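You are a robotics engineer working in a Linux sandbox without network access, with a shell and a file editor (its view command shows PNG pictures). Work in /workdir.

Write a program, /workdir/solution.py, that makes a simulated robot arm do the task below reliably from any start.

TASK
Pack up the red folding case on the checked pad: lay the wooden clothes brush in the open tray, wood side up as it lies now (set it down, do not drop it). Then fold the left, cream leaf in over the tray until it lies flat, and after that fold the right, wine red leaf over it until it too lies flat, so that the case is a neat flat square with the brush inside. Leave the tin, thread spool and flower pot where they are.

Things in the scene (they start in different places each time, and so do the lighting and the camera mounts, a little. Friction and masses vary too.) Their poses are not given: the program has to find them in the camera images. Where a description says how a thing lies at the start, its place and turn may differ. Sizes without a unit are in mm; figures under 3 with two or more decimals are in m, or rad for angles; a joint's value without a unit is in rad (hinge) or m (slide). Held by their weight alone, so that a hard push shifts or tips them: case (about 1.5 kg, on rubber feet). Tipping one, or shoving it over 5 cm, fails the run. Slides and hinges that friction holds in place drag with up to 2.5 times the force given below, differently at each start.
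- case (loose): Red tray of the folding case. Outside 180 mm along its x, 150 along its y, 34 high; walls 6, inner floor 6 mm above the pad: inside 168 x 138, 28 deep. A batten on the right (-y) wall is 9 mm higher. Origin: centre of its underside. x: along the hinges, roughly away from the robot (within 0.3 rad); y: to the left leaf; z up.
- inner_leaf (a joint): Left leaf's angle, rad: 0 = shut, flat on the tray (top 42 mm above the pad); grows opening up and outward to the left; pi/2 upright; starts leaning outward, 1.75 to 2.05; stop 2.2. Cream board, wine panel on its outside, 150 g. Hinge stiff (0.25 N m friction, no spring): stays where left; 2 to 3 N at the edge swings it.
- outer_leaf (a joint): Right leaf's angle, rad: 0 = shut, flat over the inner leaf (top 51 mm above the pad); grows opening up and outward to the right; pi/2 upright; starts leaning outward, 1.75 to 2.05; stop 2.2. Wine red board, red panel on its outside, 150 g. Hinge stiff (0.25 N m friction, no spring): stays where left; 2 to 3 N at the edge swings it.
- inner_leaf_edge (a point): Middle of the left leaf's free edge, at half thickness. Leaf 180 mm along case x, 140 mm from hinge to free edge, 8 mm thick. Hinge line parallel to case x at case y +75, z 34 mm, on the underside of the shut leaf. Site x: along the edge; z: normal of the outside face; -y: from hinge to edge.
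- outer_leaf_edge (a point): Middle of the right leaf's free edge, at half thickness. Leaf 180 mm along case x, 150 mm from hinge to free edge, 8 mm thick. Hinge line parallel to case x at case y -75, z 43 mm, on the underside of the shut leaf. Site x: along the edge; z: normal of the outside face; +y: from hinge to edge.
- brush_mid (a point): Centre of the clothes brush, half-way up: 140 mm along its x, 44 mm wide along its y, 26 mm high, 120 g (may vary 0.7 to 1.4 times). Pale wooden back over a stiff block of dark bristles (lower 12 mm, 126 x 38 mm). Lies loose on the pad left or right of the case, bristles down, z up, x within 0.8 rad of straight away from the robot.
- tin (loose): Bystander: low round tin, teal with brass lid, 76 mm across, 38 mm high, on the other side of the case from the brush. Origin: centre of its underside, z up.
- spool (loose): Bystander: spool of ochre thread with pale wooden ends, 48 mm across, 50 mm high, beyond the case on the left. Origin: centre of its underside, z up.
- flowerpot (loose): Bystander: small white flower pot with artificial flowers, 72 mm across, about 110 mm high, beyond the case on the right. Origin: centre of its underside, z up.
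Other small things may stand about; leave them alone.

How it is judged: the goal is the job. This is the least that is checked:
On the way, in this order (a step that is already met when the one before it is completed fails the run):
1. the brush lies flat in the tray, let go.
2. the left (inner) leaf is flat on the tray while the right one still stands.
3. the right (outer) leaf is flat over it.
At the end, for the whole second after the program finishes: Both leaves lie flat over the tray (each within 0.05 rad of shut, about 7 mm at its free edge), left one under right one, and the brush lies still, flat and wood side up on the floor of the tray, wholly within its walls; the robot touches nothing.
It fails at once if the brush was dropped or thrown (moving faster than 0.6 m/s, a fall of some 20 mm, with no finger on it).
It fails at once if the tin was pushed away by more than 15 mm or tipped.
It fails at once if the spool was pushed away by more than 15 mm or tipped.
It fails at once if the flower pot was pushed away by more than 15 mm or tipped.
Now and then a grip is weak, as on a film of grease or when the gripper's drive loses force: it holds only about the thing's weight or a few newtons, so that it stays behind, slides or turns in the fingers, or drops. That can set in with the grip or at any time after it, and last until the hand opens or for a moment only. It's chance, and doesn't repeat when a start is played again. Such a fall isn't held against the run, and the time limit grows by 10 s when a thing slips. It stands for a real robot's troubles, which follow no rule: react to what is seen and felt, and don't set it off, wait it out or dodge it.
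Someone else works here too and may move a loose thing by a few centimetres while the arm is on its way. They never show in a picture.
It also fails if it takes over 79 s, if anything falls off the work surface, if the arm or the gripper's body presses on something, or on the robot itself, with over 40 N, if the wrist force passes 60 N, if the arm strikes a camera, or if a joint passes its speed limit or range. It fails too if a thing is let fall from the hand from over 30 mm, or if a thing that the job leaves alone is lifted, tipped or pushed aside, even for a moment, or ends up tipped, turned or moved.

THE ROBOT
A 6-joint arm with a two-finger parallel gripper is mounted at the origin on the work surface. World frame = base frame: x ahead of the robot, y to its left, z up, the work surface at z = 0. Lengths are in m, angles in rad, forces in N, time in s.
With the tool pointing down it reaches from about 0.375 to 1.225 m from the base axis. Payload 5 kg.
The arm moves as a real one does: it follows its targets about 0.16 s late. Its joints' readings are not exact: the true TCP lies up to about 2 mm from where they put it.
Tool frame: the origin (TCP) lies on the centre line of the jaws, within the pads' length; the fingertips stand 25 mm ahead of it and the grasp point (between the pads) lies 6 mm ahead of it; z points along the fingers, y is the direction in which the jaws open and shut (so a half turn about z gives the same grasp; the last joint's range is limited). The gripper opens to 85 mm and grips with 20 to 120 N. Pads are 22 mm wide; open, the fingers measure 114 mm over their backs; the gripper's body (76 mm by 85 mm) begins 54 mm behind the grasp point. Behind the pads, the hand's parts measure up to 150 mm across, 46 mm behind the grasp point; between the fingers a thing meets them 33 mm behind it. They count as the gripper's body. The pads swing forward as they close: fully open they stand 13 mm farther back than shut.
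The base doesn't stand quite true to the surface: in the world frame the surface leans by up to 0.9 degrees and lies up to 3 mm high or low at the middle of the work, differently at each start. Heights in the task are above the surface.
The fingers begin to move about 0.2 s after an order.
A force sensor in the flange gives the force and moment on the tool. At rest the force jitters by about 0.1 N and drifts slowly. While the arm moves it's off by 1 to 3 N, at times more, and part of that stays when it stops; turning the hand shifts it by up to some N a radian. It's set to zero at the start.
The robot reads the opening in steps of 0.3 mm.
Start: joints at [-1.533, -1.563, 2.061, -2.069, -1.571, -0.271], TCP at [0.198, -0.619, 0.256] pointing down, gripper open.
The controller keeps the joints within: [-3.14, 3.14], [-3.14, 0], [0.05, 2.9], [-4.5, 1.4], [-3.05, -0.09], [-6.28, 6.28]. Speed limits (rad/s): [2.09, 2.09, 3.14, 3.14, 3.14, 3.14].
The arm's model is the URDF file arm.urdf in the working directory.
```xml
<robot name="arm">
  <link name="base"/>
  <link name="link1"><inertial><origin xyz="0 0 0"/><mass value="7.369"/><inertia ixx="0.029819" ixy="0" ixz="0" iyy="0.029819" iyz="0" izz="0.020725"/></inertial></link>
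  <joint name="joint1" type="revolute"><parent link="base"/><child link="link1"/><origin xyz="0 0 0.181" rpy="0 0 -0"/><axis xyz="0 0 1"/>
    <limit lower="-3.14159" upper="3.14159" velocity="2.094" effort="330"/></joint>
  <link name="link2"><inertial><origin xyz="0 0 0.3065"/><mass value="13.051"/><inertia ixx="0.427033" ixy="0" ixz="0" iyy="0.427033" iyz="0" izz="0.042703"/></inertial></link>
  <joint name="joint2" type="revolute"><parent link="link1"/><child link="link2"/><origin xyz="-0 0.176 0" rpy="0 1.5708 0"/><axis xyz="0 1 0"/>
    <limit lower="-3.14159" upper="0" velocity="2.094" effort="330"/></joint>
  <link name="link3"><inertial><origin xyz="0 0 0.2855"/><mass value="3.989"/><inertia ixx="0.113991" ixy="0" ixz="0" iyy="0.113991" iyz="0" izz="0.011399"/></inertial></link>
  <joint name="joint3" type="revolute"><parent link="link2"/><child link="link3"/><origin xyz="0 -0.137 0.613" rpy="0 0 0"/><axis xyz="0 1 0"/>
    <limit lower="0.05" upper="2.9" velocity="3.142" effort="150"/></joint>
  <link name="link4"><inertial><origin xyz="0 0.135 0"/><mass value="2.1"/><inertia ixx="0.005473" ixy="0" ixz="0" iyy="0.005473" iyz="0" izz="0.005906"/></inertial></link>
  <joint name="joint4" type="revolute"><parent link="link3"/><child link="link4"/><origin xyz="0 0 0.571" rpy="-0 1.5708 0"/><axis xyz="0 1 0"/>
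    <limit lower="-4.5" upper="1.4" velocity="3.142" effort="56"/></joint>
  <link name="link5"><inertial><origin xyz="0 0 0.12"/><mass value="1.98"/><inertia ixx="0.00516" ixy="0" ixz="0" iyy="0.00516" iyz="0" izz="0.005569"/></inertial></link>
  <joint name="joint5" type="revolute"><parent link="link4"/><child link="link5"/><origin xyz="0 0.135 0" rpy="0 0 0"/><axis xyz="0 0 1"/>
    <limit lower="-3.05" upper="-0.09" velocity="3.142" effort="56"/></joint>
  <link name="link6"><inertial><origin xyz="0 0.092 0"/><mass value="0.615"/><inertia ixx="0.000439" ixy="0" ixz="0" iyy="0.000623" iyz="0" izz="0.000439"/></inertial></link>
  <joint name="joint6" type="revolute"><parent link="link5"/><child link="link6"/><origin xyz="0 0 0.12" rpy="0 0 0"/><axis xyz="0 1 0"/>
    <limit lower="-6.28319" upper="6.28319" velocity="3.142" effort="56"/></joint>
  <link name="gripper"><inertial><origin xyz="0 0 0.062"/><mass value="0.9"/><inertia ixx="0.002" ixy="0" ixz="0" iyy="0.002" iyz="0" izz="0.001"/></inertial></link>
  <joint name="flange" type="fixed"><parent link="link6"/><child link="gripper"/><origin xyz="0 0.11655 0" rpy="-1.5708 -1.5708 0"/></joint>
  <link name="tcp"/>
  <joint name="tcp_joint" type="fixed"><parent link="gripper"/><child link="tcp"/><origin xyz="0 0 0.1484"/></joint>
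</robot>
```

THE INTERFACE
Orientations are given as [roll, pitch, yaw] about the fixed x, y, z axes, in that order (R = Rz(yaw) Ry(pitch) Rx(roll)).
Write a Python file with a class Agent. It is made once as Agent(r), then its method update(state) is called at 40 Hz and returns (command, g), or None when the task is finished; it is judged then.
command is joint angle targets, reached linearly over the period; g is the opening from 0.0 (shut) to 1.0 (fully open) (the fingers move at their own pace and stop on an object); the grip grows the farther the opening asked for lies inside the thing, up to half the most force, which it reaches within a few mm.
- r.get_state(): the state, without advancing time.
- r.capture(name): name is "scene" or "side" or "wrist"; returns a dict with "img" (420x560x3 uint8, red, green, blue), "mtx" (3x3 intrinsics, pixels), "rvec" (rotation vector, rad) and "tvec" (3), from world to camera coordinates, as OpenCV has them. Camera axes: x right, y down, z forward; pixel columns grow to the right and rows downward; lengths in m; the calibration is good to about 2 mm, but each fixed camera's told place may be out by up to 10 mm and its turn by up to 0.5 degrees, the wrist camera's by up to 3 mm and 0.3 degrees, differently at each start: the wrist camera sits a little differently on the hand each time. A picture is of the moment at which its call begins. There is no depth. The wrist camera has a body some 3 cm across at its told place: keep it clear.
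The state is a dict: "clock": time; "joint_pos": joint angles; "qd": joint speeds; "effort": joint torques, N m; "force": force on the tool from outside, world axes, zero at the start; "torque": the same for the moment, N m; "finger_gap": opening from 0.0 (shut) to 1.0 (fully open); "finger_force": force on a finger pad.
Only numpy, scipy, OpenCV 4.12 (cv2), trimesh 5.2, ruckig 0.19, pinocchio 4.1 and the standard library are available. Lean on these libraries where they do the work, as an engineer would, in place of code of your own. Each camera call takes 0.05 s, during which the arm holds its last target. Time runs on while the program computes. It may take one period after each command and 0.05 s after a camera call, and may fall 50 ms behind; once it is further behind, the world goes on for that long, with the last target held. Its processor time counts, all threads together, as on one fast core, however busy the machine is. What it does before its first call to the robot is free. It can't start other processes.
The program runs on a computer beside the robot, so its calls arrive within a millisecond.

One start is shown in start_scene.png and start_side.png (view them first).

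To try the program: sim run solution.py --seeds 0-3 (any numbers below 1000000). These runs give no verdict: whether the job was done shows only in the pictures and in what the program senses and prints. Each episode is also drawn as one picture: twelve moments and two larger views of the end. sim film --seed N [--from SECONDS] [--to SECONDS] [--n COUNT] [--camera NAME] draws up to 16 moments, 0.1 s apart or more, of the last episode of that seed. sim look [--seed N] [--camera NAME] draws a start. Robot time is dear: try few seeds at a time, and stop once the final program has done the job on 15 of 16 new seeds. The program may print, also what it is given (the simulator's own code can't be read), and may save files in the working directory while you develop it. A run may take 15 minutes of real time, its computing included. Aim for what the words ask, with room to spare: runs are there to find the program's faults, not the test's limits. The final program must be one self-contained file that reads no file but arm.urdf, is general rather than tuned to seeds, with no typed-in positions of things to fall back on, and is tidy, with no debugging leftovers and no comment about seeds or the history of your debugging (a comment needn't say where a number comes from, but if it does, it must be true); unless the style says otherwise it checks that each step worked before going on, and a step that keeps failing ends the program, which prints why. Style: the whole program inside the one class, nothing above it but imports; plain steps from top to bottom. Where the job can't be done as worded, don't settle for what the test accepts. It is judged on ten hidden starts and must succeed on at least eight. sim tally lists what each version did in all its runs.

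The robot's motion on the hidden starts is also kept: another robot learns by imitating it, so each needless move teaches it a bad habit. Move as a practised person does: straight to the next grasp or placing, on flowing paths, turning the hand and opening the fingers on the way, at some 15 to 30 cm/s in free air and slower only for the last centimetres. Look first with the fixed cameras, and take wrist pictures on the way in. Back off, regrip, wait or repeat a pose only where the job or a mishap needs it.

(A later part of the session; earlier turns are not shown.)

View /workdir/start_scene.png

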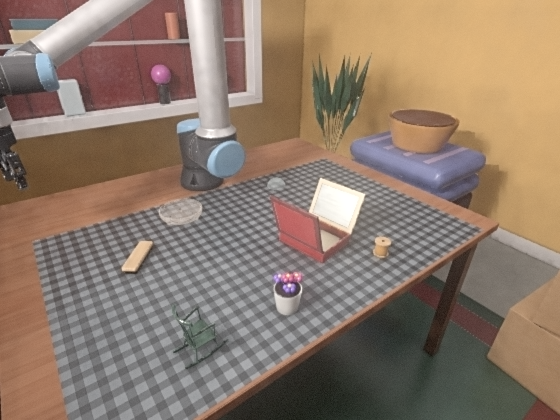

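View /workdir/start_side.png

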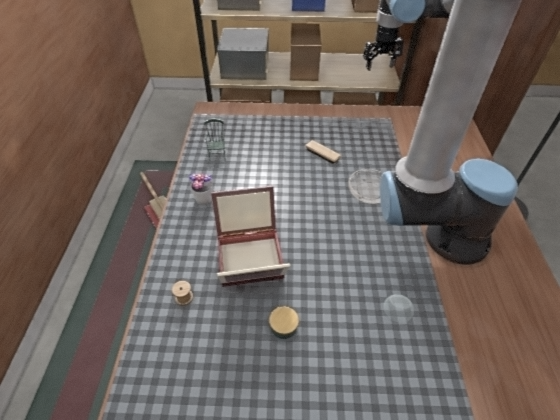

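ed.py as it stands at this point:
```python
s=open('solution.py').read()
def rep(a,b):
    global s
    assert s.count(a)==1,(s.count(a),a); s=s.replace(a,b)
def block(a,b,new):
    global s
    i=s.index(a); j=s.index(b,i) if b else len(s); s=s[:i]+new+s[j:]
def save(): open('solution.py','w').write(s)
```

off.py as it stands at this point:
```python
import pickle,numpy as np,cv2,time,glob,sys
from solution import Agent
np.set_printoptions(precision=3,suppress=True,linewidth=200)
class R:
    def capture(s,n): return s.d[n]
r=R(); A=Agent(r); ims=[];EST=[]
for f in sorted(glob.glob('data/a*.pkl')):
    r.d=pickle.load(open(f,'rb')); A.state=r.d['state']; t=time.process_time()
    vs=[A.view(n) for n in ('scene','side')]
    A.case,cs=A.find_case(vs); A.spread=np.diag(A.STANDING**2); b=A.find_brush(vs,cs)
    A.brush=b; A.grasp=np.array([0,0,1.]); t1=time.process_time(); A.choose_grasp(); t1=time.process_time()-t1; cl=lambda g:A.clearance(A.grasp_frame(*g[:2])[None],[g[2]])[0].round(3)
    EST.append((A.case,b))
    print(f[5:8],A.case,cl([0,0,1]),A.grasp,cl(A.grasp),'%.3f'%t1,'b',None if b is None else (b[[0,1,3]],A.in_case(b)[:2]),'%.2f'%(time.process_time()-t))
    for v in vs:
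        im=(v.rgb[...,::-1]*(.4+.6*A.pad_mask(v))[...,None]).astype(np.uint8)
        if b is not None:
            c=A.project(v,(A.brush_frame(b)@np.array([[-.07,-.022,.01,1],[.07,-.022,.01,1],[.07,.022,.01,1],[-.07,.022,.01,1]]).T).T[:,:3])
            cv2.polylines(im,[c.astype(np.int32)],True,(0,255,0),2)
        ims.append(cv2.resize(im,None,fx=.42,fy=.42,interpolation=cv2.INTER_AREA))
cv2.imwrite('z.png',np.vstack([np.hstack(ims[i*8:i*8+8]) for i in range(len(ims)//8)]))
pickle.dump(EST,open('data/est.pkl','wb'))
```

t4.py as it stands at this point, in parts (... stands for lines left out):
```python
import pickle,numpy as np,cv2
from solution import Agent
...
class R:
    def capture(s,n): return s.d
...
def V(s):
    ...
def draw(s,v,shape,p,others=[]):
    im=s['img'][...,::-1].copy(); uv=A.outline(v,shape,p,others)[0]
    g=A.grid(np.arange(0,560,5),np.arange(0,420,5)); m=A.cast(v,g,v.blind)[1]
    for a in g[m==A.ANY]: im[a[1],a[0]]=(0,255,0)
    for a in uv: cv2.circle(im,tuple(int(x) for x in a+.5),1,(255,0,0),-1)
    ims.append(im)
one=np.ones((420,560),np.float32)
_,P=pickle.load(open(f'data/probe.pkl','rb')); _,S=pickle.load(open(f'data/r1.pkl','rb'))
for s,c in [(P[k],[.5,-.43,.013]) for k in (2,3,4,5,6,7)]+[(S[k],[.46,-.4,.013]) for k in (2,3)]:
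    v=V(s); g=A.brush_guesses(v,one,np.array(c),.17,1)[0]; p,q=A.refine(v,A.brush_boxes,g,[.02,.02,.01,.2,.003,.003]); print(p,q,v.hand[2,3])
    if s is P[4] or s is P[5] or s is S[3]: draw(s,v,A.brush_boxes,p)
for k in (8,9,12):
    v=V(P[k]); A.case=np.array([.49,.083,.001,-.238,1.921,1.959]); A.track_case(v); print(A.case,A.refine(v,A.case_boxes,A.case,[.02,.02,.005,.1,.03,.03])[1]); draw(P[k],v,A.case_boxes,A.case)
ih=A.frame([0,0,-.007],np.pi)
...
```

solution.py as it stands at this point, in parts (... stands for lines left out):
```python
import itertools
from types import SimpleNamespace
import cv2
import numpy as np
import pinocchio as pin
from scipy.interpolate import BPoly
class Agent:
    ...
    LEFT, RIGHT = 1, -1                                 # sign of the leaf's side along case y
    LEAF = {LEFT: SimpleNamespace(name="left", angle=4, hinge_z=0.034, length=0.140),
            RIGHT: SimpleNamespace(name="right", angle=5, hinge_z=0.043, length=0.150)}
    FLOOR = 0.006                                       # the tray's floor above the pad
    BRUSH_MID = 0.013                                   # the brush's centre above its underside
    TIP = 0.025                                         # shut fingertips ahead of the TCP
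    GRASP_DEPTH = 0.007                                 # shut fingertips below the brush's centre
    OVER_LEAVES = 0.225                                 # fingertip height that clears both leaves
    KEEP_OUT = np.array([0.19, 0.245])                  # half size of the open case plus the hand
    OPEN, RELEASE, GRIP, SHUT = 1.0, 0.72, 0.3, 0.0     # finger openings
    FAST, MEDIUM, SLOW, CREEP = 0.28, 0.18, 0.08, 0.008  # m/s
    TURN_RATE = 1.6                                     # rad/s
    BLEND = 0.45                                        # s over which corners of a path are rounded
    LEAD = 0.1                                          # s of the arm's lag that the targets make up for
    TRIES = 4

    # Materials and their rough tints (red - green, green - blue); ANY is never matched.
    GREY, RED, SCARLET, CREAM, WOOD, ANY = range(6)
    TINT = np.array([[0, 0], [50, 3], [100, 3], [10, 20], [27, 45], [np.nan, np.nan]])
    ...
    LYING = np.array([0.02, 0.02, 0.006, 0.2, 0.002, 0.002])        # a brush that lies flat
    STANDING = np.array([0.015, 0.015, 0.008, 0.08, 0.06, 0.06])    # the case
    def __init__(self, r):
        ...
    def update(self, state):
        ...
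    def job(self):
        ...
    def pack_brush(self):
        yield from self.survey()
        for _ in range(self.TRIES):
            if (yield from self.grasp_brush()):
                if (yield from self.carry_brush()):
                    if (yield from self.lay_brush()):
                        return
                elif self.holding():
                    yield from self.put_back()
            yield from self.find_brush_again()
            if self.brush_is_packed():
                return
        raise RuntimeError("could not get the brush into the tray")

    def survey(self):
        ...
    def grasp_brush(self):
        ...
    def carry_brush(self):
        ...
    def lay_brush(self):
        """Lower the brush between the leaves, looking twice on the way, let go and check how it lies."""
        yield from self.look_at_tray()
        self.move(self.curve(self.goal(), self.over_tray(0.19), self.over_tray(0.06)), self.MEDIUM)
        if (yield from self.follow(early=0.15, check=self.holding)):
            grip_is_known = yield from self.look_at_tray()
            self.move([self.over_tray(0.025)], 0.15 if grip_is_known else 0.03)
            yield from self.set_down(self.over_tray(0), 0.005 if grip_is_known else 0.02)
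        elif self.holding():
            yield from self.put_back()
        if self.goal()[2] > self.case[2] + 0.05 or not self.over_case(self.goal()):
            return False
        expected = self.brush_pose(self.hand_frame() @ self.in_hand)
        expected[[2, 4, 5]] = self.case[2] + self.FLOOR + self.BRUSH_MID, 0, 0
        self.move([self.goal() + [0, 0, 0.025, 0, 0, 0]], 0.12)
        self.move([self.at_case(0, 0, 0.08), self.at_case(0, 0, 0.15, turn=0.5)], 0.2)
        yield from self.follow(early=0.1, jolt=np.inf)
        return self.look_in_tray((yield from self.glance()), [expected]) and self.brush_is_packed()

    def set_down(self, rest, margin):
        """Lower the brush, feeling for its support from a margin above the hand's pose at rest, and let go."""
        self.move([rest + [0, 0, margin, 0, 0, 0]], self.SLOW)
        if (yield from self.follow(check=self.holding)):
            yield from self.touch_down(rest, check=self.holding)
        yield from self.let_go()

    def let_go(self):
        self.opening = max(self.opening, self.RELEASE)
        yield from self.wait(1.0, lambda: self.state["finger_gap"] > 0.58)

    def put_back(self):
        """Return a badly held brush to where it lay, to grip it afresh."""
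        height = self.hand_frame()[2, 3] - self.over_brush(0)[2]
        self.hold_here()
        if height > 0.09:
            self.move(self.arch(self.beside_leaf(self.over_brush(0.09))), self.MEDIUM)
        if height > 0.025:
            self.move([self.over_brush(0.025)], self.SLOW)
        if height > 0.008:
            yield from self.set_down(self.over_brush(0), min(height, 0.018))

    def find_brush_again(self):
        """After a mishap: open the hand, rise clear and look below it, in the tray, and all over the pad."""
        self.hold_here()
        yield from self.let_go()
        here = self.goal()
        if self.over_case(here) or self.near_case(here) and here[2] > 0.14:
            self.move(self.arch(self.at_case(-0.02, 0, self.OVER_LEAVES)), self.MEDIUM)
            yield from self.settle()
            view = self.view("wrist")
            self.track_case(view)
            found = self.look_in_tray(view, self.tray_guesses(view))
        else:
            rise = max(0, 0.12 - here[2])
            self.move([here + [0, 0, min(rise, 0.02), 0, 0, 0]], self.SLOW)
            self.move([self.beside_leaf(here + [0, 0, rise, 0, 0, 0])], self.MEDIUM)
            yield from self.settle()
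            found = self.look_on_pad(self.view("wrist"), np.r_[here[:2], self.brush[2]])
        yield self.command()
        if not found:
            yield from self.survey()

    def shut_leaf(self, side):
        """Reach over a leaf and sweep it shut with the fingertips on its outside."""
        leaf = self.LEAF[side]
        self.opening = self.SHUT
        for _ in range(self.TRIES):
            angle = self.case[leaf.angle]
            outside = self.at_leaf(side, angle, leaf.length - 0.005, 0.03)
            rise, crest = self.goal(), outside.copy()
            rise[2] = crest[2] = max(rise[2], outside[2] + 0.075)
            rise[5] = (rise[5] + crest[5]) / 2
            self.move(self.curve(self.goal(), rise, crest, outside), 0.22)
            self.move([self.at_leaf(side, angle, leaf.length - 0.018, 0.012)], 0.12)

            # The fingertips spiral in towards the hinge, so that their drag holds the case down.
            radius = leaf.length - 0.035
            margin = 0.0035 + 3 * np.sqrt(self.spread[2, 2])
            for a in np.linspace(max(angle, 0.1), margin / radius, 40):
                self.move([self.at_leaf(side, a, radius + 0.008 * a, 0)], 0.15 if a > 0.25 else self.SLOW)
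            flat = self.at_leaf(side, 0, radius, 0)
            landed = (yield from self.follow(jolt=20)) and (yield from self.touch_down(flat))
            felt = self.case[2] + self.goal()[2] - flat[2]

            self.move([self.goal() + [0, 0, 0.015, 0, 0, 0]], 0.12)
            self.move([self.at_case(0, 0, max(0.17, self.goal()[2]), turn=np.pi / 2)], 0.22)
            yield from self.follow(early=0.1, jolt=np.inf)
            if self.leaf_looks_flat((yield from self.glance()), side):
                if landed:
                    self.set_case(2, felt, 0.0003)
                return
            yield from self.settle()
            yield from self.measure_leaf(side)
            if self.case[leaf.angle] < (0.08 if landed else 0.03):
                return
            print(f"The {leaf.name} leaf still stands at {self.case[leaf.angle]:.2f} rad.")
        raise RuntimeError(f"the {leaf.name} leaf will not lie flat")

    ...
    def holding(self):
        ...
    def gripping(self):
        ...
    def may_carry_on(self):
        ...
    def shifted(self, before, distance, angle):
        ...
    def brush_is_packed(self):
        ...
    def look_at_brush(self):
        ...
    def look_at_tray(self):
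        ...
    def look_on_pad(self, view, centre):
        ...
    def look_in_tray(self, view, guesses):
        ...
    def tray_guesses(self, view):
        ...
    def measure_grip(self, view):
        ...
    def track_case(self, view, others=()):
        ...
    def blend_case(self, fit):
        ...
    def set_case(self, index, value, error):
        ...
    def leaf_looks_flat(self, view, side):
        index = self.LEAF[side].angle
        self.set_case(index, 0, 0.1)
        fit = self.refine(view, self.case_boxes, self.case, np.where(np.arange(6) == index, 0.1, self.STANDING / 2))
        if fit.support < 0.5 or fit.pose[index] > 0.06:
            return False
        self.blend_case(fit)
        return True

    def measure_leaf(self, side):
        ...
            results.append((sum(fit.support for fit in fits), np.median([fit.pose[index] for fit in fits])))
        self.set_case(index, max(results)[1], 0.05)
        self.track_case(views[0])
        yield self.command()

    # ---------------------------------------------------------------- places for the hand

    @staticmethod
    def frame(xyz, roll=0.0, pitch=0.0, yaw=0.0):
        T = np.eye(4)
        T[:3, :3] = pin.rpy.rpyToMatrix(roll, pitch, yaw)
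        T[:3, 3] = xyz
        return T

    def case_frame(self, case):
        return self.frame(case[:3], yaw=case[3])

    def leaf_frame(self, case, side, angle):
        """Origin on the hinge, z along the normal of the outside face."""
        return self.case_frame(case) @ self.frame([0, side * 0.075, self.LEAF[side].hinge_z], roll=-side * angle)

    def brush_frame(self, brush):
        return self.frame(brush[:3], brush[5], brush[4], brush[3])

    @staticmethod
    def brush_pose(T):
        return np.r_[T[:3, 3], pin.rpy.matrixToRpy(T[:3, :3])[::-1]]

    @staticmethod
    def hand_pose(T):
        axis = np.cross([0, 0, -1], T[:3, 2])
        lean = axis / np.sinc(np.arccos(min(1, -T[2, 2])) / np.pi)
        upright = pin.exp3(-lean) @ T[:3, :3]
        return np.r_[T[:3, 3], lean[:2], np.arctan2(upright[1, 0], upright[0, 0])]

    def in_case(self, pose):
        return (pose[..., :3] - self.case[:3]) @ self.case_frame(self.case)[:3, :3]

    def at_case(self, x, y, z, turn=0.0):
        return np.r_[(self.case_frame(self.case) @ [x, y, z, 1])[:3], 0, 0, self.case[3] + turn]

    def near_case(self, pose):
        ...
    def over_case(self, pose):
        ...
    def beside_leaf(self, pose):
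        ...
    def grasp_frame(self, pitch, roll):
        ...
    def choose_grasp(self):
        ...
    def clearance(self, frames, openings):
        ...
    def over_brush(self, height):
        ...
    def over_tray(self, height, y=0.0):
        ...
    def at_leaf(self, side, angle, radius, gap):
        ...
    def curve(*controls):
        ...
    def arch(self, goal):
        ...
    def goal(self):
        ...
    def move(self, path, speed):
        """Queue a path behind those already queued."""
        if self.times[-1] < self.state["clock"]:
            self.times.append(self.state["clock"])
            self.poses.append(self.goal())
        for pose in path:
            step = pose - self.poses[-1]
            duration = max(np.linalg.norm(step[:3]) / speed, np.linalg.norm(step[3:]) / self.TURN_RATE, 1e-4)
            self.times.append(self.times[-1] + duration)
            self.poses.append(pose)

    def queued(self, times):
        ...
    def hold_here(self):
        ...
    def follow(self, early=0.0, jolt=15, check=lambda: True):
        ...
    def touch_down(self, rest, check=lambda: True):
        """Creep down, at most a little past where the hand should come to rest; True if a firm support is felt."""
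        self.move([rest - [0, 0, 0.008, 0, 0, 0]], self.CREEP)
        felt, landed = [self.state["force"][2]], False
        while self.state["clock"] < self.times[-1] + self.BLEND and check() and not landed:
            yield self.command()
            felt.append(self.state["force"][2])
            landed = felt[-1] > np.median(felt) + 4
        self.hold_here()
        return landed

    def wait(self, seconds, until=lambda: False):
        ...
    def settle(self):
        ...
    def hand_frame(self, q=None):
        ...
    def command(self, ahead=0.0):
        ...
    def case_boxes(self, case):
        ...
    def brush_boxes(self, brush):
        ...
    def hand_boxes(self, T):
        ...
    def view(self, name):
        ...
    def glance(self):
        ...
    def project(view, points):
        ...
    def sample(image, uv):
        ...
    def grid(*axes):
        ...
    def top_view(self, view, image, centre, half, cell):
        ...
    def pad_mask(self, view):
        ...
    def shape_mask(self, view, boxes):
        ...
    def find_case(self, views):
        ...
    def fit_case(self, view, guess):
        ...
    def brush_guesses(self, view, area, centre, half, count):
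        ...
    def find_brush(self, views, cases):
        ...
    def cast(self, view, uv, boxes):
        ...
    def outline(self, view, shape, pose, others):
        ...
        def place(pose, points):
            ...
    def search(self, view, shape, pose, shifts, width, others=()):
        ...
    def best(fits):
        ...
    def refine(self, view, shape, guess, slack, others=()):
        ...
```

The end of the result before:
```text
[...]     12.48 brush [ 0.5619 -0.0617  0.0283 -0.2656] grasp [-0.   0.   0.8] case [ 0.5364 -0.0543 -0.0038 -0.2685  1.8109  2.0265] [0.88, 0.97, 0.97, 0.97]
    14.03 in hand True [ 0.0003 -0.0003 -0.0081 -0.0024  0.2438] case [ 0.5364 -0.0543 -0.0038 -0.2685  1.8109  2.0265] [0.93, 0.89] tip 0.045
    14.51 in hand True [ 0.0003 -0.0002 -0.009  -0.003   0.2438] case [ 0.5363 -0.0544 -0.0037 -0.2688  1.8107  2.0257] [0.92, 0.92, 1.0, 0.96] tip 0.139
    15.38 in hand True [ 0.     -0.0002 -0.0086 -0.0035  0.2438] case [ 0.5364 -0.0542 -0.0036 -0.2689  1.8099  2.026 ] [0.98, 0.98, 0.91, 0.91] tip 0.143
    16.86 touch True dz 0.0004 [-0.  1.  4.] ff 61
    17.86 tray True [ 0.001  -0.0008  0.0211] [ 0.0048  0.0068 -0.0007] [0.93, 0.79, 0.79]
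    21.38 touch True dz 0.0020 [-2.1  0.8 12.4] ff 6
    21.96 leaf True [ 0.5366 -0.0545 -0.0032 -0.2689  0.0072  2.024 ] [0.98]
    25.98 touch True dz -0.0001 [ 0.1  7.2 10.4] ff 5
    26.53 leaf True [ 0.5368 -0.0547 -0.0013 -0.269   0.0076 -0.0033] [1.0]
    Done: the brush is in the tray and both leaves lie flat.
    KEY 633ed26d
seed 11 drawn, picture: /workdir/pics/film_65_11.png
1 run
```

```bash
cd /workdir; python - <<'E'
from ed import *
rep("if fit.support < 0.5 or fit.pose[index] > 0.06:","if fit.support < 0.7 or fit.pose[index] > 0.06:")
save()
E
cat > dry.py <<'E'
import pickle,numpy as np,sys,io,contextlib
from solution import Agent
np.set_printoptions(precision=3,suppress=True,linewidth=200)
EST=pickle.load(open('data/est.pkl','rb')); rng=np.random.default_rng(int(sys.argv[1]))
class D(Agent):
    def survey(s):
        s.case=s.C.copy(); s.brush=s.B.copy(); s.spread=np.diag(np.full(6,.0012)**2); s.n=0; yield s.command()
    def glance(s): yield s.command(); return None
    def look_at_brush(s):
        yield s.command(); s.n+=1
        if s.n==s.when: s.brush=s.brush+s.mv
        s.choose_grasp(); return True
    def look_at_tray(s): yield s.command(); return True
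    def measure_grip(s,v): return True
    def look_in_tray(s,v,g): s.brush=g[0]; s.held=False; return True
    def leaf_looks_flat(s,v,side): s.case[s.LEAF[side].angle]=0; return True
    def touch_down(s,rest,check=None):
        s.move([rest],s.CREEP); yield from s.follow(early=-.3); s.hold_here(); return True
lim=np.array([2.09,2.09,3.14,3.14,3.14,3.14])
for k,(C,B) in enumerate(EST):
    A=D(None); A.C,A.B=C,B; a=rng.uniform(0,6.28); A.when=rng.integers(1,3) if int(sys.argv[1]) else 0; A.mv=np.r_[.03*np.cos(a),.03*np.sin(a),0,0,0,0]
    q=np.array([-1.533,-1.563,2.061,-2.069,-1.571,-0.271]); q1=q.copy(); buf=[q.copy()]*2; g=1.; gb=[1.]*6; t=0; sp=[];cl=[];Q=[];bc=[]
    with contextlib.redirect_stdout(io.StringIO()) as out:
      while True:
        c=A.update(dict(clock=t,joint_pos=q,force=np.zeros(3),finger_gap=g,finger_force=60*(g<=.5)))
        if c is None: break
        buf.append(c[0]); gb.append(c[1]); q1=q1+(buf[-3]-q1)*.27; qn=q+(q1-q)*.55; sp.append(abs(qn-q)/.025/lim); q=qn; t+=.025
        tg=.5 if gb[-7]==.3 else gb[-7]; g+=np.clip(tg-g,-.04,.04); Q.append(q)
        T=A.hand_frame(q)
        if g>.3: cl.append((A.clearance(T[None],[g])[0],t,T[2,3]))
        if g==.5 and hasattr(A,'in_hand') and not (A.over_case(T[:3,3]) and T[2,3]<.08):
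            P=A.grid(np.linspace(-.07,.07,8),[-.022,0,.022],[-.013,.013]); W=T@A.in_hand; P=P@W[:3,:3].T+W[:3,3]
            for F,lo,hi,_ in A.case_boxes(A.case):
                l=(P-F[:3,3])@F[:3,:3]; bc.append(np.linalg.norm(l-np.clip(l,np.array(lo)/1e3,np.array(hi)/1e3),axis=1).min())
    sp=np.array(sp);Q=np.array(Q); i=np.unravel_index(sp.argmax(),sp.shape); m=min(cl); out_=min(c for c in cl if c[2]>.03)
    if sp.max()>.55 or m[0]<.01 or min(bc)<.02 or Q[:,2].max()>2.7 or 'Done' not in out.getvalue():
        print(k,'T %.1f'%t,'speed %.2f j%d at %.1f'%(sp.max(),i[1]+1,i[0]*.025),'clear %.3f at t %.1f z %.3f'%m,'brushclear %.3f'%min(bc),'q3 %.2f'%Q[:,2].max(),A.grasp,out.getvalue()[:20].strip())
E
python dry.py 0; echo; python dry.py 1; echo; python dry.py 2
```

```text
0 T 18.3 speed 0.80 j4 at 8.3 clear 0.017 at t 7.6 z 0.018 brushclear 0.038 q3 2.53 [-0.3  0.   1. ] Done: the brush is i
5 T 18.2 speed 0.75 j4 at 8.7 clear 0.015 at t 8.0 z 0.016 brushclear 0.030 q3 2.41 [-0.3  0.   1. ] Done: the brush is i
22 T 18.5 speed 0.82 j4 at 8.6 clear 0.016 at t 2.8 z 0.047 brushclear 0.037 q3 2.61 [-0.45  0.    0.8 ] Done: the brush is i
27 T 18.7 speed 0.89 j4 at 8.7 clear 0.018 at t 7.9 z 0.016 brushclear 0.035 q3 2.63 [-0.45  0.    1.  ] Done: the brush is i

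11 T 18.2 speed 0.80 j4 at 8.4 clear 0.017 at t 7.7 z 0.016 brushclear 0.043 q3 2.59 [-0.3  0.   1. ] Done: the brush is i
21 T 21.1 speed 0.50 j4 at 11.2 clear 0.009 at t 4.9 z 0.073 brushclear 0.035 q3 2.65 [-0.15  -0.133  1.   ] Done: the brush is i
22 T 18.4 speed 0.72 j4 at 8.5 clear 0.018 at t 7.8 z 0.017 brushclear 0.038 q3 2.53 [-0.3  0.   1. ] Done: the brush is i

0 T 18.6 speed 0.92 j4 at 8.6 clear 0.018 at t 7.8 z 0.019 brushclear 0.027 q3 2.60 [-0.45  0.    1.  ] Done: the brush is i
5 T 18.6 speed 0.85 j4 at 9.0 clear 0.015 at t 8.2 z 0.021 brushclear 0.003 q3 2.48 [-0.45   0.067  1.   ] Done: the brush is i
20 T 18.4 speed 0.47 j4 at 8.8 clear -0.006 at t 3.3 z 0.017 brushclear 0.024 q3 2.53 [0.45 0.2  0.8 ] Done: the brush is i
21 T 21.2 speed 0.81 j4 at 11.2 clear -0.005 at t 5.2 z 0.046 brushclear 0.035 q3 2.73 [-0.3   -0.133  0.8  ] Done: the brush is i
22 T 18.7 speed 0.82 j4 at 8.8 clear 0.014 at t 2.7 z 0.056 brushclear 0.040 q3 2.61 [-0.45  0.    1.  ] Done: the brush is i
```

```bash
cd /workdir; python - <<'E'
from ed import *
rep("    TURN_RATE = 1.6                                     # rad/s\n","    TURN_RATE, LEAN_RATE = 1.6, 0.85                    # rad/s\n")
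rep('''            duration = max(np.linalg.norm(step[:3]) / speed, np.linalg.norm(step[3:]) / self.TURN_RATE, 1e-4)
''','''            duration = max(np.linalg.norm(step[:3]) / speed, np.linalg.norm(step[3:5]) / self.LEAN_RATE,
                           abs(step[5]) / self.TURN_RATE, 1e-4)
''')
block('            if (yield from self.grasp_brush()):','            yield from self.find_brush_again()','''            if (yield from self.grasp_brush()) and (yield from self.carry_brush()) and (yield from self.lay_brush()):
                return
            if self.holding():
                yield from self.put_back()
''')
block('''        if (yield from self.follow(early=0.15, check=self.holding)):
            grip_is''','    def let_go(','''        if not (yield from self.follow(early=0.15, check=self.holding)):
            return False
        grip_is_known = yield from self.look_at_tray()
        self.move([self.over_tray(0.025)], 0.15 if grip_is_known else 0.03)
        if not (yield from self.set_down(self.over_tray(0), 0.005 if grip_is_known else 0.02)):
            return False
        expected = self.brush_pose(self.hand_frame() @ self.in_hand)
        expected[[2, 4, 5]] = self.case[2] + self.FLOOR + self.BRUSH_MID, 0, 0
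        self.move([self.raised(self.goal(), 0.025)], 0.12)
        self.move([(self.goal() + self.at_case(0, 0, 0.15)) / 2, self.at_case(0, 0, 0.15, turn=0.5)], 0.2)
        yield from self.follow(early=0.1, jolt=np.inf)
        return self.look_in_tray((yield from self.glance()), [expected]) and self.brush_is_packed()

    def set_down(self, rest, margin):
        """Lower the brush, feeling for its support from a margin above the hand's pose at rest, and let go."""
        self.move([self.raised(rest, margin)], self.SLOW)
        if (yield from self.follow(check=self.holding)):
            yield from self.touch_down(rest, check=self.holding)
        if self.goal()[2] > rest[2] + 0.06:                 # higher than even a tipped brush reaches down
            return False
        yield from self.let_go()
        return True

''')
rep('''            yield from self.set_down(self.over_brush(0), min(height, 0.018))
''','''            if not (yield from self.set_down(self.over_brush(0), min(height, 0.018))) and self.holding():
                raise RuntimeError("cannot set the brush down")
''')
rep("here + [0, 0, min(rise, 0.02), 0, 0, 0]","self.raised(here, min(rise, 0.02))")
rep("here + [0, 0, rise, 0, 0, 0]","self.raised(here, rise)")
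rep("self.goal() + [0, 0, 0.015, 0, 0, 0]","self.raised(self.goal(), 0.015)")
rep("rest - [0, 0, 0.008, 0, 0, 0]","self.raised(rest, -0.008)")
rep("    def in_case(self, pose):",'''    @staticmethod
    def raised(pose, height):
        return pose + [0, 0, height, 0, 0, 0]

    def in_case(self, pose):''')
save()
E
python dry.py 0; python dry.py 2; cat > t6.py <<'E'
import pickle,numpy as np,time
from solution import Agent
np.set_printoptions(precision=3,suppress=True)
class R:
    def capture(s,n): return s.d
r=R();A=Agent(r)
_,P=pickle.load(open('data/probe.pkl','rb'))
T=[(P[9],np.array([.4823,.0748,.0004,-.2342,1.93,1.972]),'empty'),(P[8],np.array([.4794,.0768,-.001,-.2304,1.922,1.976]),'empty')]
for sd in (9,11):
    _,S=pickle.load(open(f'data/r{sd}.pkl','rb')); T+=[(s,s['est']['case'],'full') for s in S if s['name']=='wrist' and .7<s['st']['finger_gap']<.75]
for s,c,n in T:
    r.d=s;A.state=s['st'];v=A.view('wrist');A.case=c; t=time.time()
    f=A.best(A.refine(v,A.brush_boxes,g,[.01,.01,.005,.1,.05,.01],A.case_boxes(c)) for g in A.tray_guesses(v)); print(n,round(f.support,2),f.edges,A.in_case(f.pose),f.pose[3:],round(time.time()-t,2))
E
python t6.py; cat solution.py
```

```text
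20 T 18.1 speed 0.58 j6 at 8.8 clear 0.013 at t 7.7 z 0.023 brushclear 0.033 q3 2.53 [0.45  0.133 0.8  ] Done: the brush is i
22 T 18.5 speed 0.58 j4 at 8.6 clear 0.016 at t 2.8 z 0.047 brushclear 0.037 q3 2.61 [-0.45  0.    0.8 ] Done: the brush is i
27 T 18.7 speed 0.63 j4 at 8.7 clear 0.018 at t 7.9 z 0.016 brushclear 0.035 q3 2.63 [-0.45  0.    1.  ] Done: the brush is i
0 T 18.5 speed 0.64 j4 at 8.6 clear 0.018 at t 7.8 z 0.019 brushclear 0.027 q3 2.60 [-0.45  0.    1.  ] Done: the brush is i
5 T 18.5 speed 0.58 j4 at 9.0 clear 0.015 at t 8.2 z 0.021 brushclear 0.003 q3 2.48 [-0.45   0.067  1.   ] Done: the brush is i
20 T 18.3 speed 0.58 j6 at 9.1 clear -0.006 at t 3.3 z 0.017 brushclear 0.024 q3 2.53 [0.45 0.2  0.8 ] Done: the brush is i
21 T 21.6 speed 0.53 j6 at 12.0 clear -0.005 at t 5.4 z 0.048 brushclear 0.035 q3 2.73 [-0.3   -0.133  0.8  ] Done: the brush is i
22 T 18.6 speed 0.58 j4 at 8.8 clear 0.014 at t 2.7 z 0.056 brushclear 0.040 q3 2.61 [-0.45  0.    1.  ] Done: the brush is i
empty 0.41 56 [-0.023 -0.057  0.034] [-0.182 -0.225 -0.   ] 0.55
empty 0.28 99 [0.022 0.051 0.034] [-0.379 -0.247 -0.   ] 0.53
full 0 0 [0.    0.    0.019] [-0.644  0.     0.   ] 0.07
full 0 0 [0.    0.    0.019] [-0.644  0.     0.   ] 0.07
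full 0.95 74 [-0.    -0.     0.018] [ 0.19   0.018 -0.001] 0.4
full 0.99 84 [-0.    -0.001  0.016] [ 0.185 -0.013  0.   ] 0.54
full 0.93 76 [ 0.028 -0.     0.036] [-0.257 -0.202 -0.001] 0.4
full 0.97 96 [ 0.028 -0.001  0.033] [-0.265 -0.241  0.   ] 0.55
full 0.93 75 [ 0.001 -0.001  0.021] [-0.264  0.007 -0.001] 0.47
import itertools
from types import SimpleNamespace

import cv2
import numpy as np
import pinocchio as pin
from scipy.interpolate import BPoly


class Agent:
    """Lays the brush in the tray, then folds the left and the right leaf over it.

    Poses, in the world frame:
      hand   x, y, z of the shut fingertips, lean about x, lean about y, heading
      case   x, y, z, heading, left leaf's angle, right leaf's angle
      brush  x, y, z of its centre, heading, pitch, roll
    The steps are generators that yield one command per control period.
    """

    LEFT, RIGHT = 1, -1                                 # sign of the leaf's side along case y
    LEAF = {LEFT: SimpleNamespace(name="left", angle=4, hinge_z=0.034, length=0.140),
            RIGHT: SimpleNamespace(name="right", angle=5, hinge_z=0.043, length=0.150)}
    FLOOR = 0.006                                       # the tray's floor above the pad
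    BRUSH_MID = 0.013                                   # the brush's centre above its underside
    TIP = 0.025                                         # shut fingertips ahead of the TCP
    GRASP_DEPTH = 0.007                                 # shut fingertips below the brush's centre
    OVER_LEAVES = 0.225                                 # fingertip height that clears both leaves
    KEEP_OUT = np.array([0.19, 0.245])                  # half size of the open case plus the hand
    OPEN, RELEASE, GRIP, SHUT = 1.0, 0.72, 0.3, 0.0     # finger openings
    FAST, MEDIUM, SLOW, CREEP = 0.28, 0.18, 0.08, 0.008  # m/s
    TURN_RATE, LEAN_RATE = 1.6, 0.85                    # rad/s
    BLEND = 0.45                                        # s over which corners of a path are rounded
    LEAD = 0.1                                          # s of the arm's lag that the targets make up for
    TRIES = 4

    # Materials and their rough tints (red - green, green - blue); ANY is never matched.
    GREY, RED, SCARLET, CREAM, WOOD, ANY = range(6)
    TINT = np.array([[0, 0], [50, 3], [100, 3], [10, 20], [27, 45], [np.nan, np.nan]])

    # How far a fit may stray from its guess, per pose coordinate.
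    LYING = np.array([0.02, 0.02, 0.006, 0.2, 0.002, 0.002])        # a brush that lies flat
    STANDING = np.array([0.015, 0.015, 0.008, 0.08, 0.06, 0.06])    # the case

    def __init__(self, r):
        cv2.setNumThreads(1)
        self.r = r
        self.arm = pin.buildModelFromUrdf("arm.urdf")
        self.arm_data = self.arm.createData()
        self.tcp = self.arm.getFrameId("tcp")
        self.steps = self.job()

    def update(self, state):
        self.state = state
        try:
            return next(self.steps, None)
        except RuntimeError as reason:
            print("Stopped:", reason)
            return None

    # ---------------------------------------------------------------- the job

    def job(self):
        self.q = np.array(self.state["joint_pos"])
        self.opening = self.OPEN
        self.hold_here()
        yield from self.pack_brush()
        yield from self.shut_leaf(self.LEFT)
        yield from self.shut_leaf(self.RIGHT)
        yield from self.settle()
        print("Done: the brush is in the tray and both leaves lie flat.")

    def pack_brush(self):
        yield from self.survey()
        for _ in range(self.TRIES):
            if (yield from self.grasp_brush()) and (yield from self.carry_brush()) and (yield from self.lay_brush()):
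                return
            if self.holding():
                yield from self.put_back()
            yield from self.find_brush_again()
            if self.brush_is_packed():
                return
        raise RuntimeError("could not get the brush into the tray")

    def survey(self):
        """Find the case and the brush with the fixed cameras."""
        views = [self.view(name) for name in ("scene", "side")]
        self.case, cases = self.find_case(views)
        self.spread = np.diag(self.STANDING ** 2)
        self.brush = self.find_brush(views, cases)
        if self.brush is None:
            raise RuntimeError("cannot see the brush lying wood side up")
        yield self.command()

    def grasp_brush(self):
        """Swoop down on the brush, looking twice on the way in, and grip it across its middle."""
        self.grasp = np.array([0, 0, self.OPEN])
        self.choose_grasp()
        self.move(self.arch(self.beside_leaf(self.over_brush(0.11))), self.FAST)
        if not ((yield from self.follow(early=0.2)) and (yield from self.look_at_brush())):
            return False
        self.move([self.over_brush(0.04)], 0.14)
        if not ((yield from self.follow(early=0.13)) and (yield from self.look_at_brush())):
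            return False
        self.move([self.over_brush(0.025), self.over_brush(0)], self.SLOW)
        if not (yield from self.follow(early=-0.1, jolt=10)):
            return False
        self.opening = self.GRIP
        yield from self.wait(1.0, self.gripping)
        if not self.gripping():
            print("The fingers have no firm grip on the brush.")
            return False
        self.in_hand = np.linalg.inv(self.hand_frame()) @ self.brush_frame(self.brush)
        self.in_hand[1, 3] = 0
        return True

    def carry_brush(self):
        """Lift the brush, check the grip, and carry it over the near leaf."""
        gripped = self.in_hand
        self.move([self.over_brush(0.025)], 0.12)
        self.move([self.beside_leaf(self.over_brush(0.09))], self.MEDIUM)
        if not (yield from self.follow(early=0.1, jolt=30, check=self.gripping)):
            return False
        if not self.measure_grip((yield from self.glance())) or self.shifted(gripped, 0.008, 0.15):
            print("The brush has slipped in the fingers.")
            return False
        y = np.clip(self.in_case(self.goal())[1], -0.04, 0.04)
        self.move(self.arch(self.over_tray(self.OVER_LEAVES - self.FLOOR, y)), self.FAST)
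        return (yield from self.follow(early=0.15, check=self.may_carry_on))

    def lay_brush(self):
        """Lower the brush between the leaves, looking twice on the way, let go and check how it lies."""
        yield from self.look_at_tray()
        self.move(self.curve(self.goal(), self.over_tray(0.19), self.over_tray(0.06)), self.MEDIUM)
        if not (yield from self.follow(early=0.15, check=self.holding)):
            return False
        grip_is_known = yield from self.look_at_tray()
        self.move([self.over_tray(0.025)], 0.15 if grip_is_known else 0.03)
        if not (yield from self.set_down(self.over_tray(0), 0.005 if grip_is_known else 0.02)):
            return False
        expected = self.brush_pose(self.hand_frame() @ self.in_hand)
        expected[[2, 4, 5]] = self.case[2] + self.FLOOR + self.BRUSH_MID, 0, 0
        self.move([self.raised(self.goal(), 0.025)], 0.12)
        self.move([(self.goal() + self.at_case(0, 0, 0.15)) / 2, self.at_case(0, 0, 0.15, turn=0.5)], 0.2)
        yield from self.follow(early=0.1, jolt=np.inf)
        return self.look_in_tray((yield from self.glance()), [expected]) and self.brush_is_packed()

    def set_down(self, rest, margin):
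        """Lower the brush, feeling for its support from a margin above the hand's pose at rest, and let go."""
        self.move([self.raised(rest, margin)], self.SLOW)
        if (yield from self.follow(check=self.holding)):
            yield from self.touch_down(rest, check=self.holding)
        if self.goal()[2] > rest[2] + 0.06:                 # higher than even a tipped brush reaches down
            return False
        yield from self.let_go()
        return True

    def let_go(self):
        self.opening = max(self.opening, self.RELEASE)
        yield from self.wait(1.0, lambda: self.state["finger_gap"] > 0.58)

    def put_back(self):
        """Return a badly held brush to where it lay, to grip it afresh."""
        height = self.hand_frame()[2, 3] - self.over_brush(0)[2]
        self.hold_here()
        if height > 0.09:
            self.move(self.arch(self.beside_leaf(self.over_brush(0.09))), self.MEDIUM)
        if height > 0.025:
            self.move([self.over_brush(0.025)], self.SLOW)
        if height > 0.008:
            if not (yield from self.set_down(self.over_brush(0), min(height, 0.018))) and self.holding():
                raise RuntimeError("cannot set the brush down")

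    def find_brush_again(self):
        """After a mishap: open the hand, rise clear and look below it, in the tray, and all over the pad."""
        self.hold_here()
        yield from self.let_go()
        here = self.goal()
        if self.over_case(here) or self.near_case(here) and here[2] > 0.14:
            self.move(self.arch(self.at_case(-0.02, 0, self.OVER_LEAVES)), self.MEDIUM)
            yield from self.settle()
            view = self.view("wrist")
            self.track_case(view)
            found = self.look_in_tray(view, self.tray_guesses(view))
        else:
            rise = max(0, 0.12 - here[2])
            self.move([self.raised(here, min(rise, 0.02))], self.SLOW)
            self.move([self.beside_leaf(self.raised(here, rise))], self.MEDIUM)
            yield from self.settle()
            found = self.look_on_pad(self.view("wrist"), np.r_[here[:2], self.brush[2]])
        yield self.command()
        if not found:
            yield from self.survey()

    def shut_leaf(self, side):
        """Reach over a leaf and sweep it shut with the fingertips on its outside."""
        leaf = self.LEAF[side]
        self.opening = self.SHUT
        for _ in range(self.TRIES):
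            angle = self.case[leaf.angle]
            outside = self.at_leaf(side, angle, leaf.length - 0.005, 0.03)
            rise, crest = self.goal(), outside.copy()
            rise[2] = crest[2] = max(rise[2], outside[2] + 0.075)
            rise[5] = (rise[5] + crest[5]) / 2
            self.move(self.curve(self.goal(), rise, crest, outside), 0.22)
            self.move([self.at_leaf(side, angle, leaf.length - 0.018, 0.012)], 0.12)

            # The fingertips spiral in towards the hinge, so that their drag holds the case down.
            radius = leaf.length - 0.035
            margin = 0.0035 + 3 * np.sqrt(self.spread[2, 2])
            for a in np.linspace(max(angle, 0.1), margin / radius, 40):
                self.move([self.at_leaf(side, a, radius + 0.008 * a, 0)], 0.15 if a > 0.25 else self.SLOW)
            flat = self.at_leaf(side, 0, radius, 0)
            landed = (yield from self.follow(jolt=20)) and (yield from self.touch_down(flat))
            felt = self.case[2] + self.goal()[2] - flat[2]

            self.move([self.raised(self.goal(), 0.015)], 0.12)
            self.move([self.at_case(0, 0, max(0.17, self.goal()[2]), turn=np.pi / 2)], 0.22)
            yield from self.follow(early=0.1, jolt=np.inf)
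            if self.leaf_looks_flat((yield from self.glance()), side):
                if landed:
                    self.set_case(2, felt, 0.0003)
                return
            yield from self.settle()
            yield from self.measure_leaf(side)
            if self.case[leaf.angle] < (0.08 if landed else 0.03):
                return
            print(f"The {leaf.name} leaf still stands at {self.case[leaf.angle]:.2f} rad.")
        raise RuntimeError(f"the {leaf.name} leaf will not lie flat")

    # ---------------------------------------------------------------- checks

    def holding(self):
        return 0.42 < self.state["finger_gap"] < 0.58

    def gripping(self):
        return self.holding() and self.state["finger_force"] > 30

    def may_carry_on(self):
        """Short of the leaves the grip must be firm; past them the tray is the nearest place to set down."""
        return self.gripping() or self.holding() and abs(self.in_case(self.hand_frame()[:3, 3])[1]) < 0.17

    def shifted(self, before, distance, angle):
        """Whether the brush has slid along or down the fingers, or tipped, by more than this."""
        x, _, z, _, pitch, _ = self.brush_pose(np.linalg.inv(before) @ self.in_hand)
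        return max(abs(x), -z) > distance or abs(pitch) > angle

    def brush_is_packed(self):
        """Whether the brush lies flat on the tray's floor, within its walls."""
        T = self.brush_frame(self.brush)
        corners = self.in_case(self.grid([-0.068, 0.068], [-0.02, 0.02], 0) @ T[:3, :3].T + T[:3, 3])
        return np.all(abs(corners - [0, 0, self.FLOOR + self.BRUSH_MID]) < [0.085, 0.07, 0.011])

    def look_at_brush(self):
        """Find the lying brush again on the way in, in case it has been moved."""
        view = yield from self.glance()
        if self.near_case(self.brush):
            self.track_case(view)
            yield self.command()
        if self.over_case(self.brush):
            found = self.look_in_tray(view, [self.brush])
        else:
            found = self.look_on_pad(view, self.brush[:3])
        if found:
            self.choose_grasp()
        else:
            print("The brush is not where it was expected.")
        return found

    def look_at_tray(self):
        """Update the case's pose and, if it has changed, the grip; False if the grip cannot be made out."""
        view = yield from self.glance()
        before = self.in_hand
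        self.track_case(view, self.brush_boxes(self.brush_pose(view.hand @ before)))
        grip_is_known = self.measure_grip(view)
        if not self.shifted(before, 0.004, 0.05):
            self.in_hand = before
< truncated lines 294-600 >
    # ---------------------------------------------------------------- shapes
    # A shape is a list of boxes: (frame, low corner in mm, high corner in mm, material).

    def case_boxes(self, case):
        tray = self.case_frame(case)
        left, right = self.leaf_frame(case, self.LEFT, case[4]), self.leaf_frame(case, self.RIGHT, case[5])
        panel = self.SCARLET if case[5] < 0.8 else self.RED             # stands out only when lit from above
        return [(tray, (-90, -75, 0), (-84, 75, 34), self.RED), (tray, (84, -75, 0), (90, 75, 34), self.RED),
                (tray, (-90, 69, 0), (90, 75, 34), self.RED), (tray, (-90, -75, 0), (90, -69, 43), self.RED),
                (tray, (-84, -69, 0), (84, 69, 6), self.CREAM),
                (left, (-90, -140, 0), (90, 0, 8), self.CREAM),
                (left, (-76, -126, 8), (76, -14, 8.3), self.RED),       # outside panel
                (left, (-75, -125, -0.3), (75, -15, 0), self.ANY),      # mirror
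                (left, (-91, -4, -4), (91, 4, 4), self.ANY),            # hinge pin
                (right, (-90, 0, 0), (90, 150, 8), self.RED),
                (right, (-76, 14, 8), (76, 136, 8.3), panel),           # outside panel
                (right, (-91, -4, -4), (91, 4, 4), self.ANY),           # hinge pin
                (right, (-76, 14, -0.3), (76, 136, 0), self.CREAM)]     # lining

    def brush_boxes(self, brush):
        """The wooden back, as two boxes for its rounded edges, and the bristles."""
        T = self.brush_frame(brush)
        return [(T, (-70, -22, 3), (70, 22, 9), self.WOOD), (T, (-67, -19, -1), (67, 19, 13), self.WOOD),
                (T, (-63, -19, -13), (63, 19, -1), self.GREY)]

    def hand_boxes(self, T):
        """Roughly what the fingers, their links and the palm hide from the wrist camera."""
        half = 42.5 * self.state["finger_gap"]
        tip = 2 - 13 * self.state["finger_gap"] ** 2
        right = [((-13, half - 1, -60), (13, half + 12, tip)), ((-16, half, -90), (16, 75, tip - 45)),
                 ((-20, half / 2, -100), (20, half + 15, tip - 55)), ((-20, 0, -110), (20, 40, -86)),
                 ((-45, 0, -350), (45, 45, -135))]
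        return [(frame, low, high, self.ANY) for frame in (T, T @ np.diag([1, -1, 1, 1])) for low, high in right]

    # ---------------------------------------------------------------- pictures

    def view(self, name):
        shot = self.r.capture(name)
        rgb = shot["img"] * np.float32(np.clip(100 / (np.median(shot["img"][::8, ::8]) + 1), 1, 3))
        R, t = cv2.Rodrigues(np.asarray(shot["rvec"], float))[0], np.ravel(shot["tvec"])
        K, hand = np.asarray(shot["mtx"]), self.hand_frame()
        return SimpleNamespace(rgb=rgb, tint=cv2.transform(rgb, np.float32([[1, -1, 0], [0, 1, -1]])),
                               P=K @ np.c_[R, t], eye=-R.T @ t, focal=K[0, 0], hand=hand, blind=self.hand_boxes(hand))

    def glance(self):
        """A wrist picture on the move; the target before it leads, as the arm holds it meanwhile."""
        yield self.command(ahead=0.025)
        return self.view("wrist")

    @staticmethod
    def project(view, points):
        h = points @ view.P[:, :3].T + view.P[:, 3]
        return h[..., :2] / np.maximum(h[..., 2:], 1e-3)

    @staticmethod
    def sample(image, uv):
        return cv2.remap(image, uv.astype(np.float32), None, cv2.INTER_LINEAR)

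    @staticmethod
    def grid(*axes):
        return np.stack(np.meshgrid(*axes), -1).reshape(-1, len(axes))

    def top_view(self, view, image, centre, half, cell):
        """The image resampled on a level square; returns the cells' places too."""
        span = np.arange(-half, half, cell)
        spots = centre + self.grid(span, span, 0)
        return spots, self.sample(image, self.project(view, spots).reshape(len(span), len(span), 2))

    def pad_mask(self, view):
        """The checked pad: the hull of the largest colourless, strongly patterned patch."""
        light = np.log(view.rgb[..., 1] + 20)
        pattern = cv2.blur(abs(light - cv2.blur(light, (11, 11))), (11, 11))
        checks = np.uint8((pattern > 0.04) & (abs(view.tint).max(2) < 12))
        checks = cv2.morphologyEx(checks, cv2.MORPH_OPEN, np.ones((15, 15), np.uint8))
        patches = cv2.findContours(checks, cv2.RETR_EXTERNAL, cv2.CHAIN_APPROX_SIMPLE)[0]
        if not patches:
            raise RuntimeError("cannot see the checked pad")
        return cv2.fillConvexPoly(np.zeros_like(light), cv2.convexHull(max(patches, key=cv2.contourArea)), 1)

    def shape_mask(self, view, boxes):
        mask = np.zeros(view.tint.shape[:2], np.float32)
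        for T, low, high, _ in boxes:
            corners = self.grid(*zip(low, high)) / 1000 @ T[:3, :3].T + T[:3, 3]
            if (corners @ view.P[2, :3] + view.P[2, 3]).min() > 0.01:
                cv2.fillConvexPoly(mask, cv2.convexHull(self.project(view, corners).astype(np.int32)), 1)
        return cv2.dilate(mask, np.ones((7, 7), np.uint8))

    def find_case(self, views):
        """Fit the case where all views agree on red; returns the mean pose and each view's own."""
        redness = 1
        for view in views:
            red = np.clip(view.tint[..., 0] - 1.5 * abs(view.tint[..., 1]) - 8, 0, 20) * self.pad_mask(view)
            spots, top = self.top_view(view, red, [0.7, 0, 0.05], 0.6, 0.01)
            redness = redness * cv2.GaussianBlur(top, (0, 0), 7)
        x, y, _ = spots[redness.argmax()]
        span = np.arange(-0.1, 0.101, 0.01)
        wide = self.grid(span, span, 0, [-0.05, 0.05], 0, 0)
        guesses = [max((self.search(view, self.case_boxes, np.array([x, y, 0, heading, 1.9, 1.9]), wide, 0.01)
                        for heading in np.arange(-0.4, 0.41, 0.2)), key=lambda fit: fit[1])[0] for view in views]
        fits = [self.fit_case(view, guess) for view, guess in zip(views, guesses)]
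        fits = [self.best([own, self.fit_case(view, other.pose)]) for view, own, other in zip(views, fits, fits[::-1])]
        enough = max(0.5, self.best(fits).support - 0.2)
        good = [fit.pose for fit in fits if fit.support >= enough]
        if not good:
            raise RuntimeError("cannot see the open case")
        mean = np.mean(good, axis=0)
        return mean, [fit.pose if fit.support >= enough else mean for fit in fits]

    def fit_case(self, view, guess):
        span, swing = np.arange(-0.024, 0.025, 0.006), np.linspace(-0.2, 0.2, 9)
        guess, _ = self.search(view, self.case_boxes, guess, self.grid(span, span, 0, [-0.05, 0, 0.05], 0, 0), 0.008)
        guess, _ = self.search(view, self.case_boxes, guess, self.grid(0, 0, 0, 0, swing, swing), 0.006)
        return self.refine(view, self.case_boxes, guess, [0.03, 0.03, 0.005, 0.2, 0.2, 0.2])

    def brush_guesses(self, view, area, centre, half, count):
        """Poses on a level square where a lying brush best explains the wood colour within an area."""
        red, yellow = view.tint[..., 0], view.tint[..., 1]
        wood = np.clip((red + yellow - 15) / 30, 0, 1) * (yellow > 0.3 * red) * area
        spots, top = self.top_view(view, wood, centre + [0, 0, 0.008], half, 0.006)
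        x, y = np.meshgrid(*[np.arange(-17, 18) * 6] * 2)
        headings, scores = np.arange(-8, 8) * np.pi / 16, []
        for heading in headings:
            along = abs(x * np.cos(heading) + y * np.sin(heading))
            across = abs(y * np.cos(heading) - x * np.sin(heading))
            inside = (along < 70) & (across < 22)
            ring = (along < 90) & (across < 45) & ~inside
            scores.append(cv2.filter2D(top, -1, np.float32(inside / inside.sum() - ring / ring.sum())))
        score, heading = np.max(scores, 0).ravel(), headings[np.argmax(scores, 0)].ravel()
        guesses = []
        while len(guesses) < count and score.max() > 0.2:
            best = score.argmax()
            guesses.append(np.r_[spots[best, :2], centre[2], heading[best], 0, 0])
            score[np.linalg.norm(spots - spots[best], axis=1) < 0.07] = 0
        return guesses

    def find_brush(self, views, cases):
        """The wood-coloured thing on the pad whose outline fits the brush in every view that shows it."""
        centre = np.r_[self.case[:2], self.BRUSH_MID]
        span = np.arange(-0.024, 0.025, 0.006)
        shifts = self.grid(span, span, 0, [-0.15, 0, 0.15], 0, 0)
        blockers = [self.case_boxes(case) for case in cases]
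        best, best_support = None, 0.7
        for source, boxes in zip(views, blockers):
            area = self.pad_mask(source) * (1 - self.shape_mask(source, boxes))
            for guess in self.brush_guesses(source, area, centre, 0.65, 3):
                fits = []
                for view, others in zip(views, blockers):
                    hidden = [(*box[:3], self.ANY) for box in others]
                    start, _ = self.search(view, self.brush_boxes, guess, shifts, 0.006, hidden)
                    fits.append(self.refine(view, self.brush_boxes, start, self.LYING, hidden))
                weights = [fit.edges ** 2 + 1e-9 for fit in fits]
                support = np.average([fit.support for fit in fits], weights=weights)
                if support > best_support:
                    best, best_support = np.average([fit.pose for fit in fits], 0, weights), support
        return best

    # ---------------------------------------------------------------- fitting shapes to colour edges

    def cast(self, view, uv, boxes):
        """Depth and material of the nearest box behind each pixel."""
        T = np.array([box[0] for box in boxes])
        low, high = (np.array([box[k] for box in boxes])[:, :, None] / 1000 for k in (1, 2))
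        back = T[:, :3, :3].transpose(0, 2, 1)
        eye = back @ (view.eye - T[:, :3, 3])[:, :, None]
        ray = back @ np.linalg.solve(view.P[:, :3], np.c_[uv, np.ones(len(uv))].T) + 1e-12
        a, b = (low - eye) / ray, (high - eye) / ray
        near, far = np.minimum(a, b).max(1), np.maximum(a, b).min(1)
        near[(near > far) | (far < 0)] = np.inf
        depth = near.min(0)
        return depth, np.where(np.isfinite(depth), np.array([box[3] for box in boxes])[near.argmin(0)], self.GREY)

    def outline(self, view, shape, pose, others):
        """Visible colour edges of a shape: pixels, normals, steps of tint, and the pixels' Jacobian."""
        boxes = shape(pose)
        rows = []
        for index, (_, low, high, material) in enumerate(boxes):
            for axis in range(3 if material != self.ANY else 0):
                spans = [(a, b) if b - a > 1 else (a,) for a, b in zip(low, high)]
                count = 0 if high[axis] - low[axis] < 30 else 12
                spans[axis] = np.linspace(low[axis], high[axis], 2 * count + 1)[1::2]
                rows += itertools.product(*spans, [1000], [axis], [index])
        rows = np.array(rows)
        points, along, owner = rows[:, :4] / 1000, rows[:, 4].astype(int), rows[:, 5].astype(int)

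        def place(pose, points):
            return np.einsum("nij,nj->ni", np.array([box[0] for box in shape(pose)])[owner, :3], points)

        world = place(pose, points)
        uv, depth = self.project(view, world), world @ view.P[2, :3] + view.P[2, 3]
        tangent = self.project(view, place(pose, points + 1e-3 * np.eye(4)[along])) - uv
        length = np.linalg.norm(tangent, axis=1) + 1e-9
        normal = tangent[:, ::-1] * [1, -1] / length[:, None]
        broadside = length * depth > 0.35e-3 * view.focal
        hits = self.cast(view, np.r_[uv + normal, uv - normal], boxes + list(others) + view.blind)
        front, materials = (hit.reshape(2, -1) for hit in hits)
        step = self.TINT[materials[0]] - self.TINT[materials[1]]
        size = np.linalg.norm(step, axis=1)
        inside = np.all((uv > 6) & (uv < np.array(view.tint.shape[1::-1]) - 6), axis=1)
        seen = (size > 0) & inside & broadside & (depth > 0.03) & (depth < front.max(0) + 0.002)
        J = np.stack([self.project(view, place(pose + 1e-4 * e, points)) - uv for e in np.eye(6)], -1) / 1e-4
        return uv[seen], normal[seen], np.float32(step[seen] / size[seen, None]), J[seen]

    def search(self, view, shape, pose, shifts, width, others=()):
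        """The best of some shifts of a pose, and its score, with edges blurred to a width in m."""
        uv, normal, tint, J = self.outline(view, shape, pose, others)
        if len(uv) < 15:
            return pose, 0
        pixels = width * view.focal / np.linalg.norm(pose[:3] - view.eye)
        soft = cv2.blur(view.tint, (2 * int(pixels / 2) + 1,) * 2)
        at = uv[:, None] + (J @ shifts.T).transpose(0, 2, 1)
        jump = self.sample(soft, at + pixels * normal[:, None]) - self.sample(soft, at - pixels * normal[:, None])
        scores = np.clip((jump @ tint[:, :, None])[..., 0] / 15, -1, 1).mean(0)
        return pose + shifts[scores.argmax()], scores.max()

    @staticmethod
    def best(fits):
        return max(fits, key=lambda fit: fit.support)

    def refine(self, view, shape, guess, slack, others=()):
        """Robust least-squares fit near a guess: pose, share of its edge points found, their number, covariance."""
        pose, stiffness = guess, np.array(slack) ** -2.0
        for reach in (0.012, 0.006, 0.003):
            uv, normal, tint, J = self.outline(view, shape, pose, others)
            if len(uv) < 15:
                return SimpleNamespace(pose=guess, support=0, edges=0, spread=np.diag(1 / stiffness))
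            n = max(3, int(reach * view.focal / np.linalg.norm(pose[:3] - view.eye)))
            across = uv[:, None] + np.arange(-n - 3, n + 4)[:, None] * normal[:, None]
            line = self.sample(view.tint, across)
            steps = line[:, 4:] + line[:, 3:-1] - line[:, 1:-3] - line[:, :-4]
            slope = (steps @ tint[:, :, None])[..., 0]
            off_colour = abs(steps @ (tint[:, ::-1] * [1, -1])[:, :, None])[..., 0]
            a, b, c = slope[:, :-2], slope[:, 1:-1], slope[:, 2:]
            clear = np.maximum(b - 0.7 * off_colour[:, 1:-1], 0) * (b >= np.maximum(a, c))
            peak = (np.tanh(clear / 30) * (1 - abs(np.linspace(-0.4, 0.4, 2 * n + 1)))).argmax(1)
            a, b, c, clear = (value[np.arange(len(uv)), peak] for value in (a, b, c, clear))
            offset = peak - n + np.clip((c - a) / np.maximum(2 * (2 * b - a - c), 1e-6), -1, 1)
            strength = np.minimum(clear / 12, 1) ** 2
            A, step = np.einsum("ni,nij->nj", normal, J), np.zeros(6)
            for scale in np.geomspace(n, 1.5, 6):
                weight = strength / (1 + ((offset - A @ step) / scale) ** 2) ** 2 / 4
                information = A.T @ (weight[:, None] * A) + np.diag(stiffness)
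                step = np.linalg.solve(information, A.T @ (weight * offset) + stiffness * (guess - pose))
            pose = pose + step
        support = np.mean((strength > 0.2) & (abs(offset - A @ step) < 2))
        return SimpleNamespace(pose=pose, support=support, edges=len(uv), spread=np.linalg.inv(information))
```

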